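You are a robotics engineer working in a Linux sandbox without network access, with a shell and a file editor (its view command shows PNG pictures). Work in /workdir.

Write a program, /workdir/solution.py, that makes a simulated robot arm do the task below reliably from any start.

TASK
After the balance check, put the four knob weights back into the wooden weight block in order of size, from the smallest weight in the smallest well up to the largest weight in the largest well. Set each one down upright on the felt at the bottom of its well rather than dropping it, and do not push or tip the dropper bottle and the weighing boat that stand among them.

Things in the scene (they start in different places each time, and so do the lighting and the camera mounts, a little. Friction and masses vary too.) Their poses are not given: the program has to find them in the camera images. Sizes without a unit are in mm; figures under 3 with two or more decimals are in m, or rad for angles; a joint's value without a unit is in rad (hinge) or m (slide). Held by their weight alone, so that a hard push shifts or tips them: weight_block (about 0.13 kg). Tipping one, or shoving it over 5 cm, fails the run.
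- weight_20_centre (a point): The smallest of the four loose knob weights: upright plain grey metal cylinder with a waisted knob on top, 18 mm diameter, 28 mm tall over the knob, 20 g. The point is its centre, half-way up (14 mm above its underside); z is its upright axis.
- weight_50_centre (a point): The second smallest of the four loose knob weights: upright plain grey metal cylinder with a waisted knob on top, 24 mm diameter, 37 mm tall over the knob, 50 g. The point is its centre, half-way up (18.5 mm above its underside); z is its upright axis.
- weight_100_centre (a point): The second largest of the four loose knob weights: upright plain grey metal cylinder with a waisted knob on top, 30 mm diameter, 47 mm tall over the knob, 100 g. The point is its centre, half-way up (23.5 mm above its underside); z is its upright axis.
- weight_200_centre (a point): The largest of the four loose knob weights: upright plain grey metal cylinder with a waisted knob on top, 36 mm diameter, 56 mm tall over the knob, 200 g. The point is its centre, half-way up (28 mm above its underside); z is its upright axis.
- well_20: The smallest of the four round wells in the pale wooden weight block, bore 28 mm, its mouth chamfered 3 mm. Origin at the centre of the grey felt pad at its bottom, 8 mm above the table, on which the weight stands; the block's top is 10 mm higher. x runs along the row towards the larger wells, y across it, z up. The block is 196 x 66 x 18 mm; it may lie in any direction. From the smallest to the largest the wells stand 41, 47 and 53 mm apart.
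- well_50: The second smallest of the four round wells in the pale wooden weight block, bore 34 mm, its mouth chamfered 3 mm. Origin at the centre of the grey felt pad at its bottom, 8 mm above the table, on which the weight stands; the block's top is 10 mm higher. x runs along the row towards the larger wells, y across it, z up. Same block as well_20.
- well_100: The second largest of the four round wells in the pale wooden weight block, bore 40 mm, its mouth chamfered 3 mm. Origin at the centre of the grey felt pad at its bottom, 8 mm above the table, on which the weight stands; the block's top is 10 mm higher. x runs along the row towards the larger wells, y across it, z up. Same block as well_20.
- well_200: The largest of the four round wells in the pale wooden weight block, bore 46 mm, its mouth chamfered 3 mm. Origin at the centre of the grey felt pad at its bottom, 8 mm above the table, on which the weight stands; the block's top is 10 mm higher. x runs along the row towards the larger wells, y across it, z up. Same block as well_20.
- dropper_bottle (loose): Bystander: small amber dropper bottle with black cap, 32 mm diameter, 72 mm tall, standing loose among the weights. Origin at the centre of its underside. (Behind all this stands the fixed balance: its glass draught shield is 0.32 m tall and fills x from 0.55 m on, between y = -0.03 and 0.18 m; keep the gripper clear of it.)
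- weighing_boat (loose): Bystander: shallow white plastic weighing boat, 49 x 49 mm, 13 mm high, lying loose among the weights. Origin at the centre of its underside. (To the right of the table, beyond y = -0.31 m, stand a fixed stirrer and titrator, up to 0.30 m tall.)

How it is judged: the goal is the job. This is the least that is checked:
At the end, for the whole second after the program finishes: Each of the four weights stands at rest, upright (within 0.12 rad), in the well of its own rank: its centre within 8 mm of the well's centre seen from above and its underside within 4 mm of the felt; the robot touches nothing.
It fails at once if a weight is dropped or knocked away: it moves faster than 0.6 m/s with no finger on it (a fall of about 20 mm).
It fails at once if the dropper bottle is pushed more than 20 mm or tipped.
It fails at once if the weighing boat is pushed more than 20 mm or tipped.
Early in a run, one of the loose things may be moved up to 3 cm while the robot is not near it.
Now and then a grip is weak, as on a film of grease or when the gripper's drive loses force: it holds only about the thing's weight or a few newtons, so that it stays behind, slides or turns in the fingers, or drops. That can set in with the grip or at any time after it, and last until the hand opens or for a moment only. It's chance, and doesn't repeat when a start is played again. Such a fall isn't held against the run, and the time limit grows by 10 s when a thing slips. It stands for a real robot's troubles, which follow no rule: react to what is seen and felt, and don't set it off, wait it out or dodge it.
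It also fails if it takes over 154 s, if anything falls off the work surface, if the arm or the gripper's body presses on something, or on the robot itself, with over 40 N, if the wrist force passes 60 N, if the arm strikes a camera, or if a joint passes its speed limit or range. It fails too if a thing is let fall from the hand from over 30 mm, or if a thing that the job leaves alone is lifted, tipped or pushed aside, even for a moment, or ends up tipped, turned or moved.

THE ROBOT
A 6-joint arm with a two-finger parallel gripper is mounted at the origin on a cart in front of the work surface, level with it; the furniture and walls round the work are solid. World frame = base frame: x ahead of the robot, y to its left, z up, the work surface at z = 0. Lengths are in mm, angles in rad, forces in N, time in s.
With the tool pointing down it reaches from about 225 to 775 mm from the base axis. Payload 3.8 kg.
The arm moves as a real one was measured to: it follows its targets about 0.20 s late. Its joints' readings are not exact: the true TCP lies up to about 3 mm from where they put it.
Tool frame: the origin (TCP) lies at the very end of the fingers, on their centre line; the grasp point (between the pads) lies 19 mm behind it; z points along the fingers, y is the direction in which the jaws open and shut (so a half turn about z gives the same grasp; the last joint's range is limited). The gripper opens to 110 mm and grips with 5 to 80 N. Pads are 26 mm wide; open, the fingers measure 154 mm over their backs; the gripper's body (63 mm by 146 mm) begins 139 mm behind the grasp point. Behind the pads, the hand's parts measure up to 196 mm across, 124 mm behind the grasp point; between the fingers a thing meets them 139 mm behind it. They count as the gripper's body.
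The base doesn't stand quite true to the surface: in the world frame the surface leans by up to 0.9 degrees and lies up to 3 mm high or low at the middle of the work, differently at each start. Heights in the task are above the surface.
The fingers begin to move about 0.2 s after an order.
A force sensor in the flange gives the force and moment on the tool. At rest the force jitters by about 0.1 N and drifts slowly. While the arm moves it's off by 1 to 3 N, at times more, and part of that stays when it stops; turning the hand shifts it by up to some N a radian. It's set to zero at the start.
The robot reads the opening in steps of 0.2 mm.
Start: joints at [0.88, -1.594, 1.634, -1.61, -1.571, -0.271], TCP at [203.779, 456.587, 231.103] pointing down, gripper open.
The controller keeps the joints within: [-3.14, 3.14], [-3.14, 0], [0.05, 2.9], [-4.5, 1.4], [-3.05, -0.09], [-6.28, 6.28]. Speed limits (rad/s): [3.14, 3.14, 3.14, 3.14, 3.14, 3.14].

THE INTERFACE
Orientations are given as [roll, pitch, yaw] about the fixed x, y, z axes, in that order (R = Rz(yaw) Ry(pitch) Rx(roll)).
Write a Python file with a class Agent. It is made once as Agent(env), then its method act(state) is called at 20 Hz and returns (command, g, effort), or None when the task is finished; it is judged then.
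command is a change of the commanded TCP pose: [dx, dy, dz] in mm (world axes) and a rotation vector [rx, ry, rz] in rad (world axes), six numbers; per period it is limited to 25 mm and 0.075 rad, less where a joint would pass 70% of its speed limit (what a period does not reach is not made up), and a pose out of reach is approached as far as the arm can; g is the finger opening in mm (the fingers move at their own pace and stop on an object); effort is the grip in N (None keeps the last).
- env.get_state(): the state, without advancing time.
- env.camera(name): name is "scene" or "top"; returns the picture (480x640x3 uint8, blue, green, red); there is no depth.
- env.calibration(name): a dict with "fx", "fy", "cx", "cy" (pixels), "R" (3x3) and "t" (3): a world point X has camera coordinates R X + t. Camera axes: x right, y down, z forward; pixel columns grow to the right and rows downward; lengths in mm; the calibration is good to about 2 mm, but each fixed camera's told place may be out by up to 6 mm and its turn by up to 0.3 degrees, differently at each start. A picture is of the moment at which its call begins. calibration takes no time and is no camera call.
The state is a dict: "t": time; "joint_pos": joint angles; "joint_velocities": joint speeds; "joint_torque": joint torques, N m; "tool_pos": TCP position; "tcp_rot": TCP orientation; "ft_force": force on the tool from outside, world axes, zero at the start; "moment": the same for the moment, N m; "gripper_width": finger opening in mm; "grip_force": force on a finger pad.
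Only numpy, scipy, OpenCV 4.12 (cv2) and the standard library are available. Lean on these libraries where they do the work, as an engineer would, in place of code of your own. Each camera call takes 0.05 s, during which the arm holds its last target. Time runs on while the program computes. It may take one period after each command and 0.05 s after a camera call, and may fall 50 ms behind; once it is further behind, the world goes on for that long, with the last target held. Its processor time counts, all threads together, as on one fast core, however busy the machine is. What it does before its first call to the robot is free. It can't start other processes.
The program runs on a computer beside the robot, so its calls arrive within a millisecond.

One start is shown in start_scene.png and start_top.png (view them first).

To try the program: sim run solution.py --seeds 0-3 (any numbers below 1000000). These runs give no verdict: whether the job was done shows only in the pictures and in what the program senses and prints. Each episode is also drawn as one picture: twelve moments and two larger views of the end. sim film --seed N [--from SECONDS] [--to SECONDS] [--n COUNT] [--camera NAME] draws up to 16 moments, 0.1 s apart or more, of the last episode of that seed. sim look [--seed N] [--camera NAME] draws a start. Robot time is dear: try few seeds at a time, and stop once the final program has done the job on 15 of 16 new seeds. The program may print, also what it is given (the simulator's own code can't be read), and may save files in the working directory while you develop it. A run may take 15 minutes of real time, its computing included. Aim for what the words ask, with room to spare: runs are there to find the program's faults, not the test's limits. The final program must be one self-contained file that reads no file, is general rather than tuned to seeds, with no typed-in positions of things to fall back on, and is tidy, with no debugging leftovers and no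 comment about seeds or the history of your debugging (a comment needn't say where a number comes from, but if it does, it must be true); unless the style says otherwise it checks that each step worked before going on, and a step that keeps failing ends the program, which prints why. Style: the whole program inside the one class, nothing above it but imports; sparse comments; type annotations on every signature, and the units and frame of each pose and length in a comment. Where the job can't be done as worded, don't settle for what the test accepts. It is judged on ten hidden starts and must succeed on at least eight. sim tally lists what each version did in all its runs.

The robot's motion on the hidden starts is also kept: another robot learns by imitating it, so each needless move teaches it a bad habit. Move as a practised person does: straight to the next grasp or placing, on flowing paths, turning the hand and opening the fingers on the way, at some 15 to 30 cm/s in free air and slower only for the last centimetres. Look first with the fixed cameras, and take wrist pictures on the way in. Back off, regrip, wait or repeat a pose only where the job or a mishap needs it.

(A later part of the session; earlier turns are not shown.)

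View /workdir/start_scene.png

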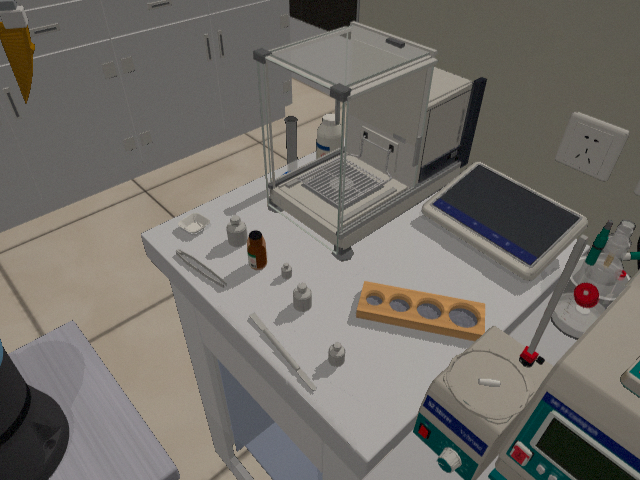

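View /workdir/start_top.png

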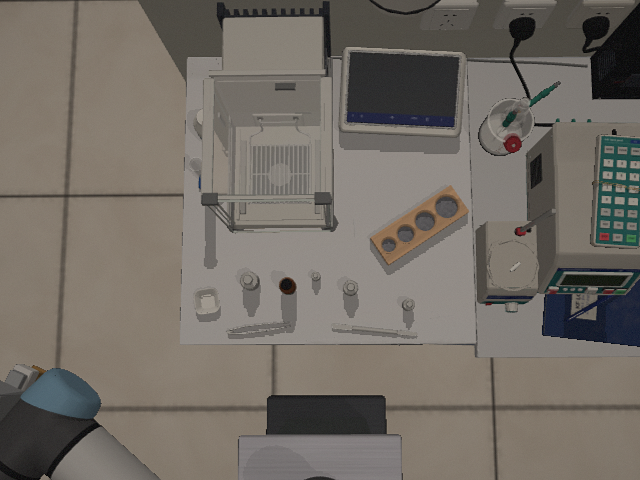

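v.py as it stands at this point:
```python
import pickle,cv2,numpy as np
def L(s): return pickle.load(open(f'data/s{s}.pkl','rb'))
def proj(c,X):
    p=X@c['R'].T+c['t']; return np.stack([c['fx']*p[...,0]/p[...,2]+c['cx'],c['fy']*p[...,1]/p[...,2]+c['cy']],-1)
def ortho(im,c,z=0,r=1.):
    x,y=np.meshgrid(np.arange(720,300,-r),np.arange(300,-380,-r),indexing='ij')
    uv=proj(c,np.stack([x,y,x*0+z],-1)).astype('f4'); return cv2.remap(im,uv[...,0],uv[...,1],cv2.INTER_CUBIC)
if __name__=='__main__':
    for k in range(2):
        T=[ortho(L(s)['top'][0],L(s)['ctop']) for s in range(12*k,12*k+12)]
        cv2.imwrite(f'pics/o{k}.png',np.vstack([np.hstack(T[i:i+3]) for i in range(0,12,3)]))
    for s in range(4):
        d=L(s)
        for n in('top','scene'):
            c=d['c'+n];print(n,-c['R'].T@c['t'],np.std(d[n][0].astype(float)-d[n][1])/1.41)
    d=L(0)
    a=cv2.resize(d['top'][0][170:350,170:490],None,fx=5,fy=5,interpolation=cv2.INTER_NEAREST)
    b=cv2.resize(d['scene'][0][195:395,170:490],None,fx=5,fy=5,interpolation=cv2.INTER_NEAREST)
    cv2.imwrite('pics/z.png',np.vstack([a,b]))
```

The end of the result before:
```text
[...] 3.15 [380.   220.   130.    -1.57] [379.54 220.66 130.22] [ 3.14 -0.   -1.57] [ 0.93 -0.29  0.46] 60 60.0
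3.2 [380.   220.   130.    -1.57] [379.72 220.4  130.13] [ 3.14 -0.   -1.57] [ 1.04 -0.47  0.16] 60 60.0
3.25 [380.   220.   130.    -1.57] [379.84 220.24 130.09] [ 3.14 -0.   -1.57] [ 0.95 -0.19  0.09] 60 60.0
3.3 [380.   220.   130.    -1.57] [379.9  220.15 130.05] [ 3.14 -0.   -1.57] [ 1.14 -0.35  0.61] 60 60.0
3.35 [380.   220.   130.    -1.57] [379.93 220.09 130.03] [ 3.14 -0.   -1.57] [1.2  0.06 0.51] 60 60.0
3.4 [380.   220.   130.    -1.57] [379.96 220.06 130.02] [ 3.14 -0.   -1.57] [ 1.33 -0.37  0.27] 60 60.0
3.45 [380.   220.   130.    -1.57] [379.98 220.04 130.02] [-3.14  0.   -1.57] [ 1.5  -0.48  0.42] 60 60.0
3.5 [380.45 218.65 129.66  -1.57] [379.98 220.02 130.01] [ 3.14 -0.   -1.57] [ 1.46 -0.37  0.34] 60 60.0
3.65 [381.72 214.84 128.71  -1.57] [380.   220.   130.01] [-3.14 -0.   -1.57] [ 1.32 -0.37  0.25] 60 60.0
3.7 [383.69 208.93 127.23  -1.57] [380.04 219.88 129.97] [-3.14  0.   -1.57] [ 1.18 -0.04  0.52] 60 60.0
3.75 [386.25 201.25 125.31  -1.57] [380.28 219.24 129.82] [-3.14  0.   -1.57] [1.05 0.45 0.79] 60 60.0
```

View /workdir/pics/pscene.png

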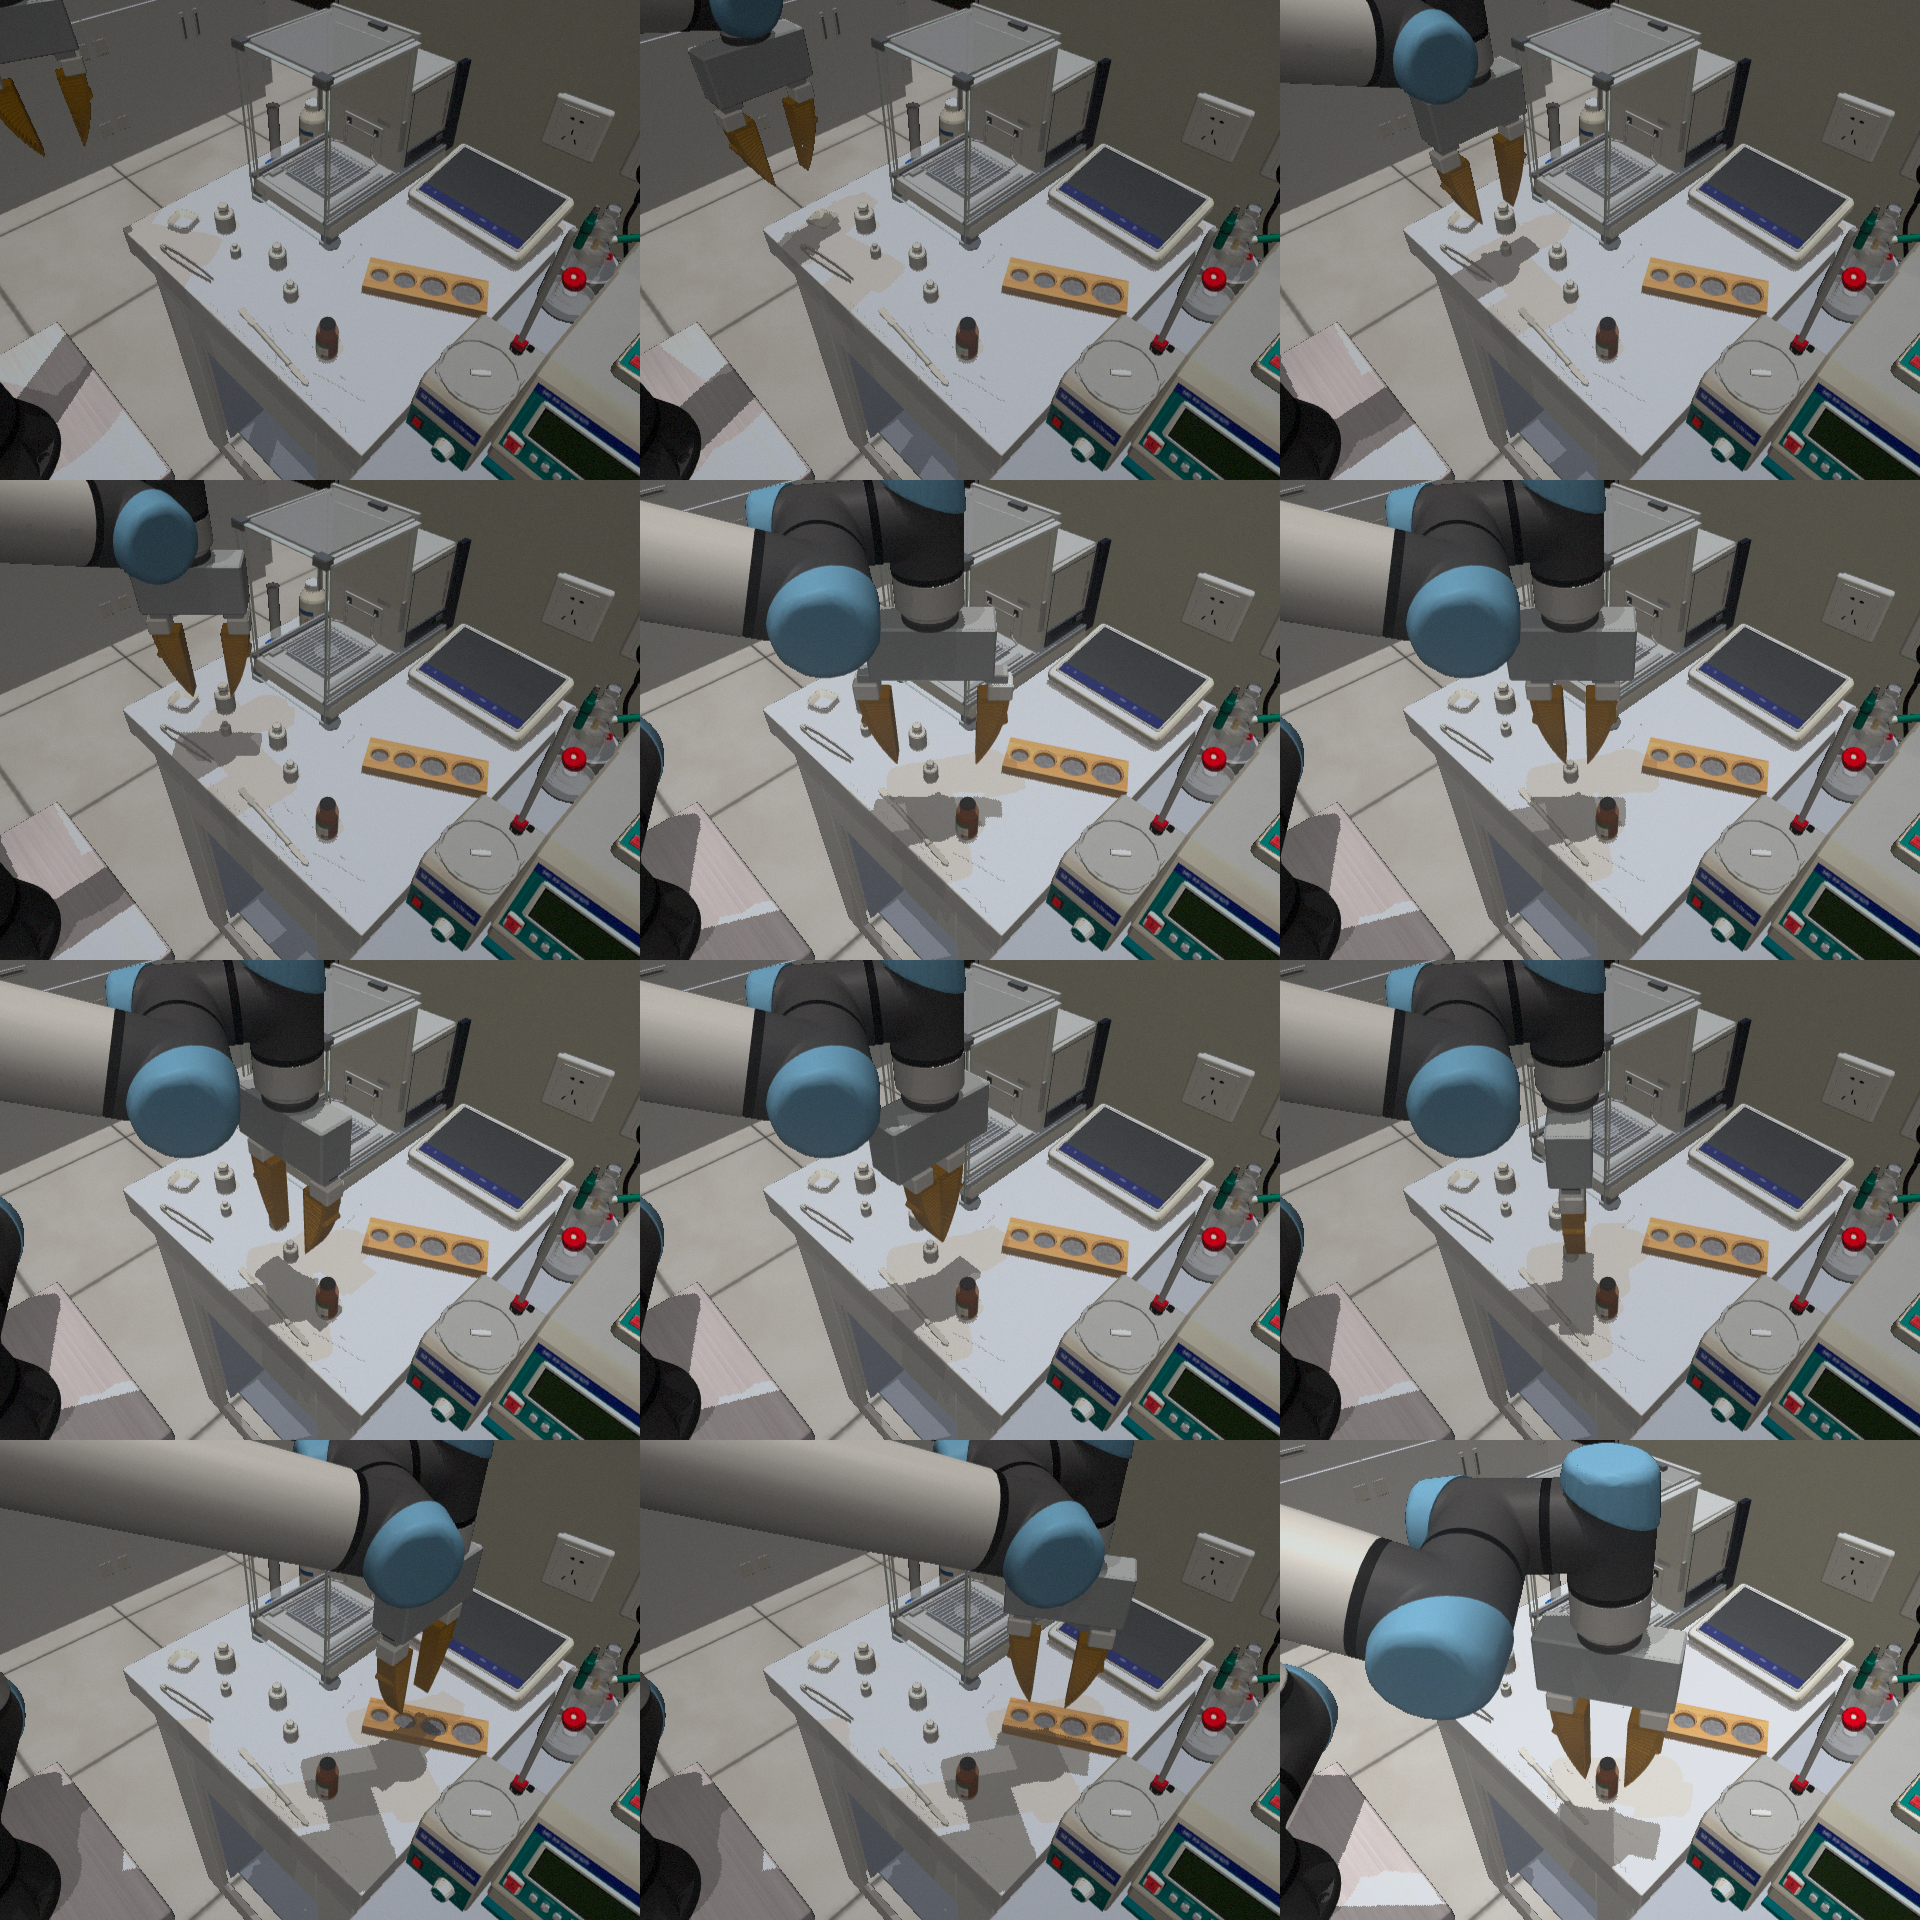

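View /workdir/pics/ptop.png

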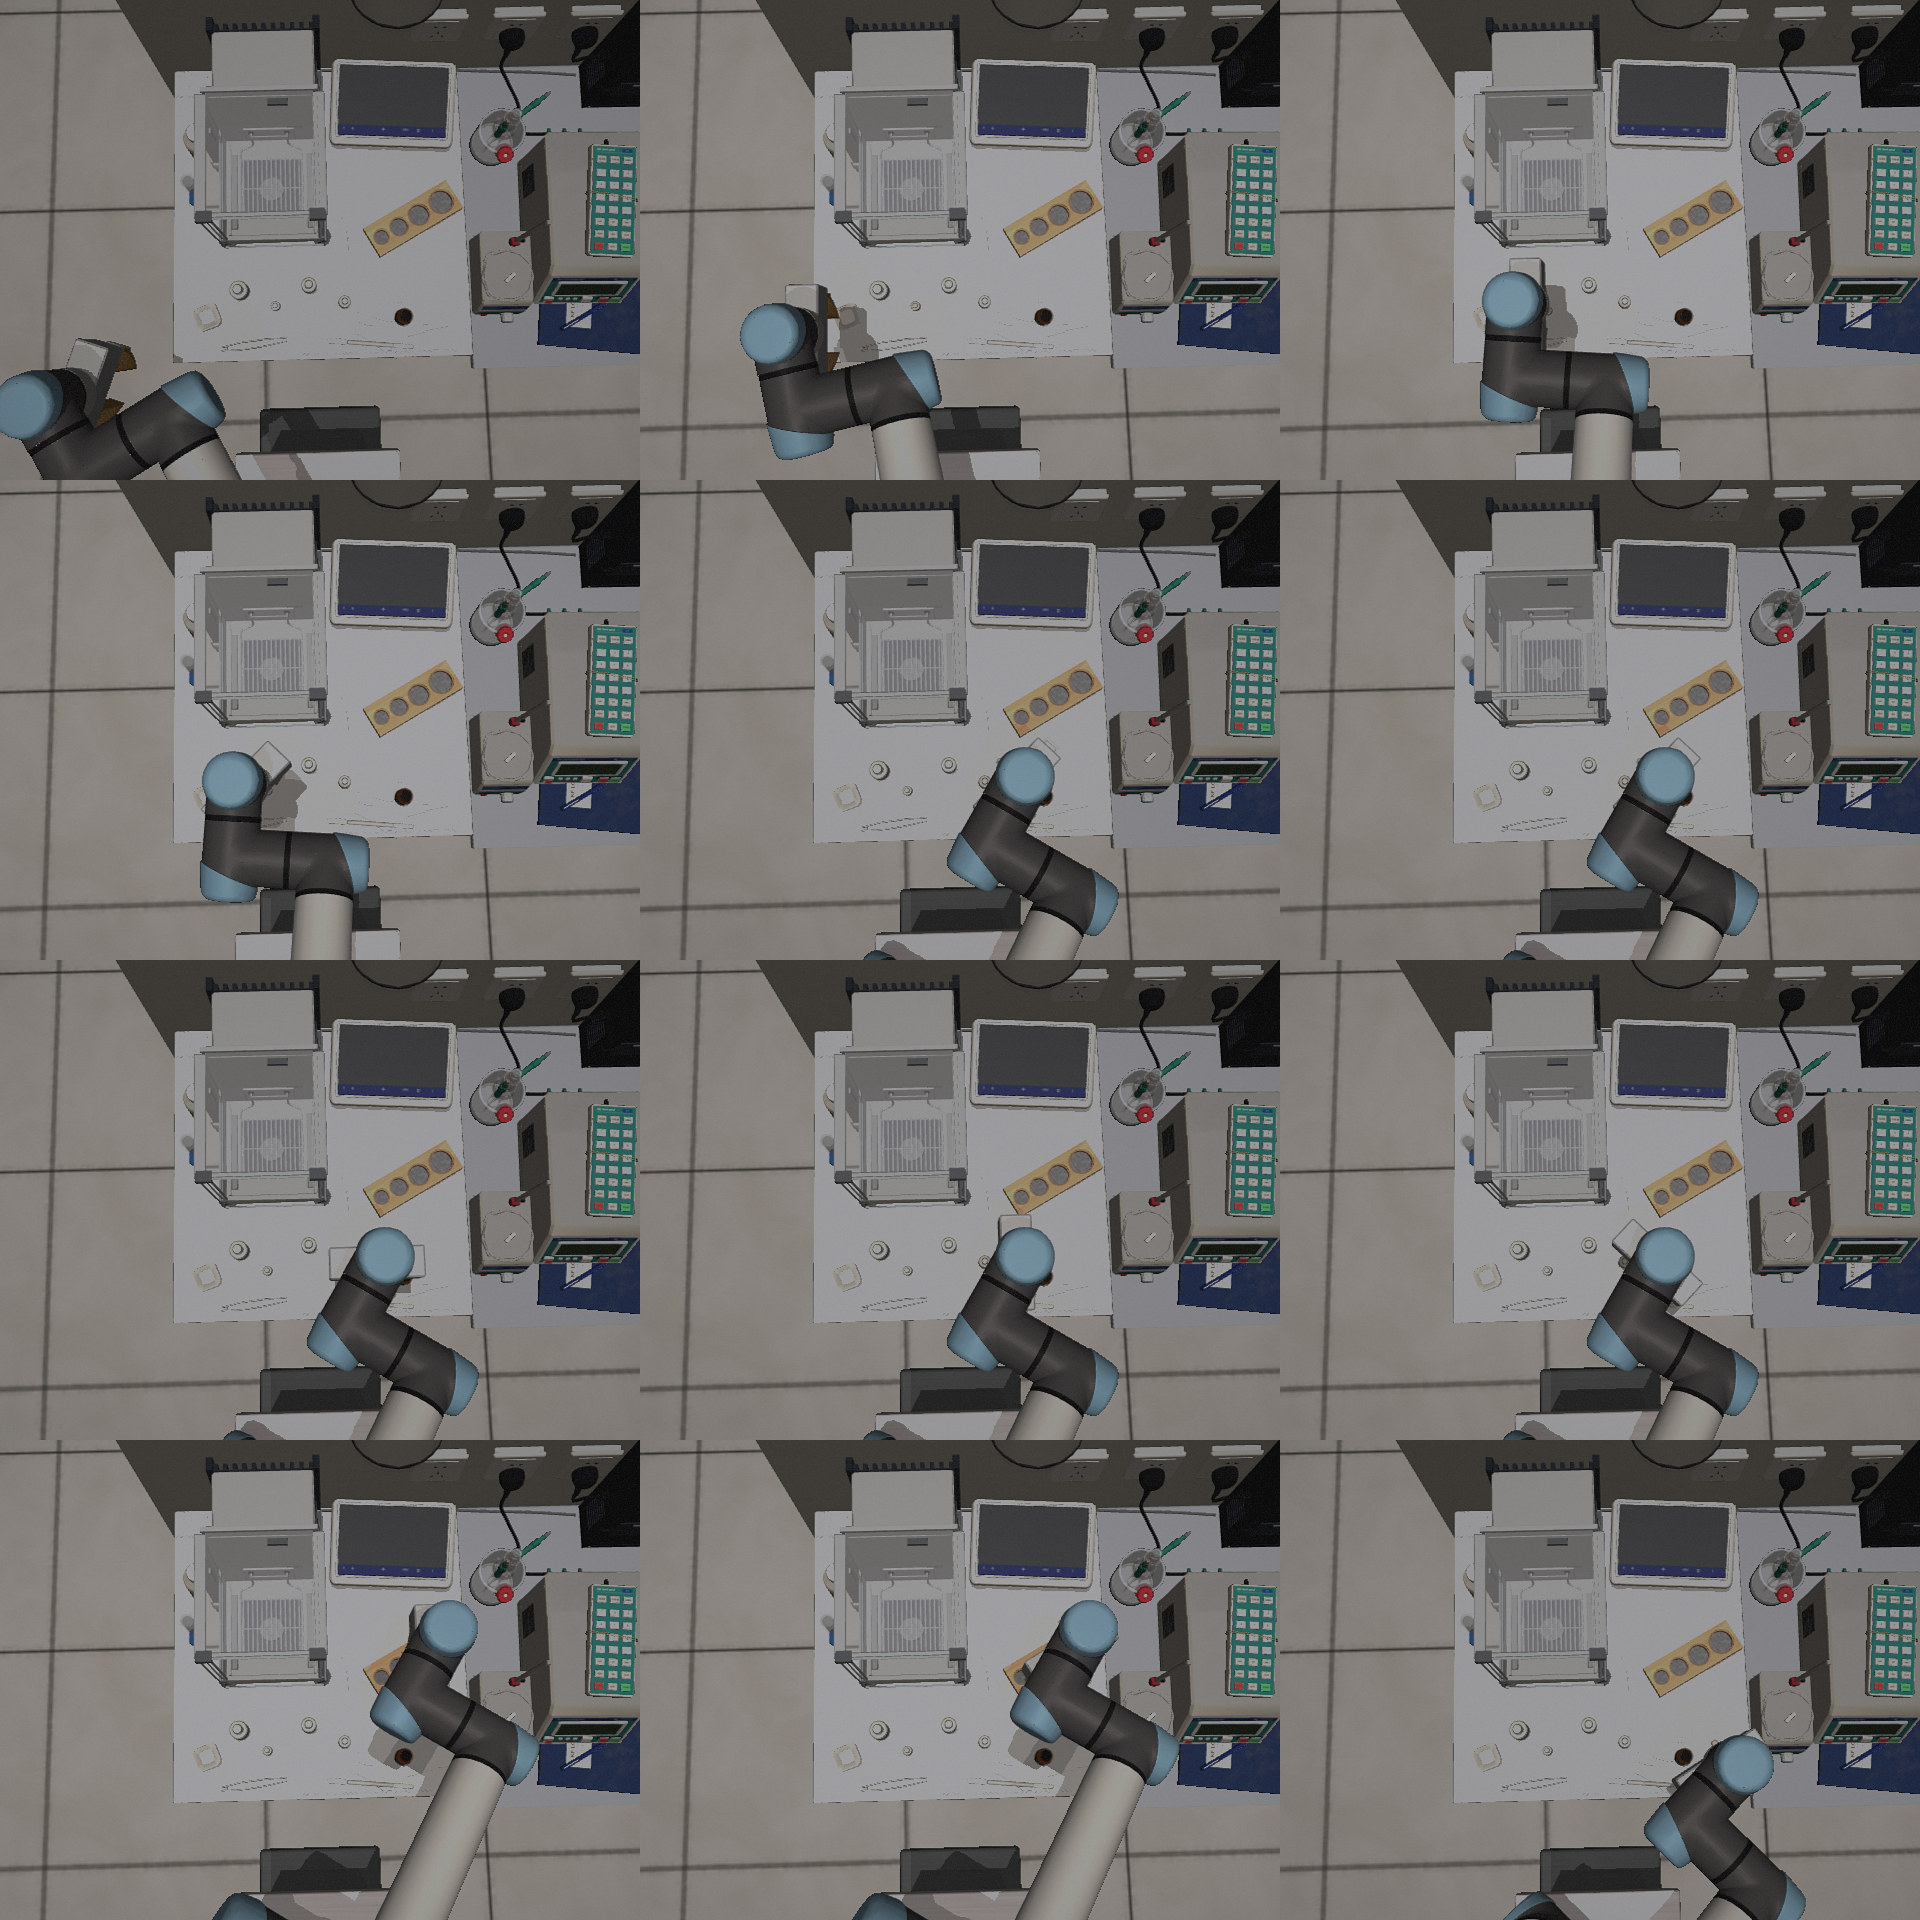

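```bash
cd /workdir; cat > z.py <<'E'
from v import *
from scipy.spatial.transform import Rotation as Ro
sh,log=pickle.load(open('data/probe4.pkl','rb'))
T=[]
for i in (2,5,6,7,8,9,10,12):
    d=sh[i];st=d['stscene'];c=d['cscene'];R=Ro.from_euler('xyz',st['tcp_rot']).as_matrix();w=st['gripper_width']/2
    u,v=proj(c,st['tool_pos']).astype(int)
    im=cv2.resize(d['scene'][v-100:v+25,u-62:u+63],None,fx=4,fy=4,interpolation=cv2.INTER_NEAREST)
    im=cv2.convertScaleAbs(im,alpha=1.4)
    for P in [(x,y,z) for x in(-13,13) for y in (-w,w) for z in (0,-40,-80)]:
        q=(proj(c,R@P+st['tool_pos'])-[u-62,v-100]+.5)*4
        cv2.circle(im,tuple(q.astype(int)),2,(255,0,0),-1)
    T.append(im)
W=[]
for s in (1,4,20,23):
    d=L(s); W.append(cv2.resize(cv2.convertScaleAbs(d['scene'][0][190:390,140:390],alpha=1.3),None,fx=4,fy=4,interpolation=cv2.INTER_CUBIC))
cv2.imwrite('pics/z.png',np.vstack([np.hstack(T[:4]),np.hstack(T[4:])]))
cv2.imwrite('pics/z2.png',np.vstack([np.hstack(W[:2]),np.hstack(W[2:])]))
E
python3 z.py
```

View /workdir/pics/z.png

View /workdir/pics/z2.png

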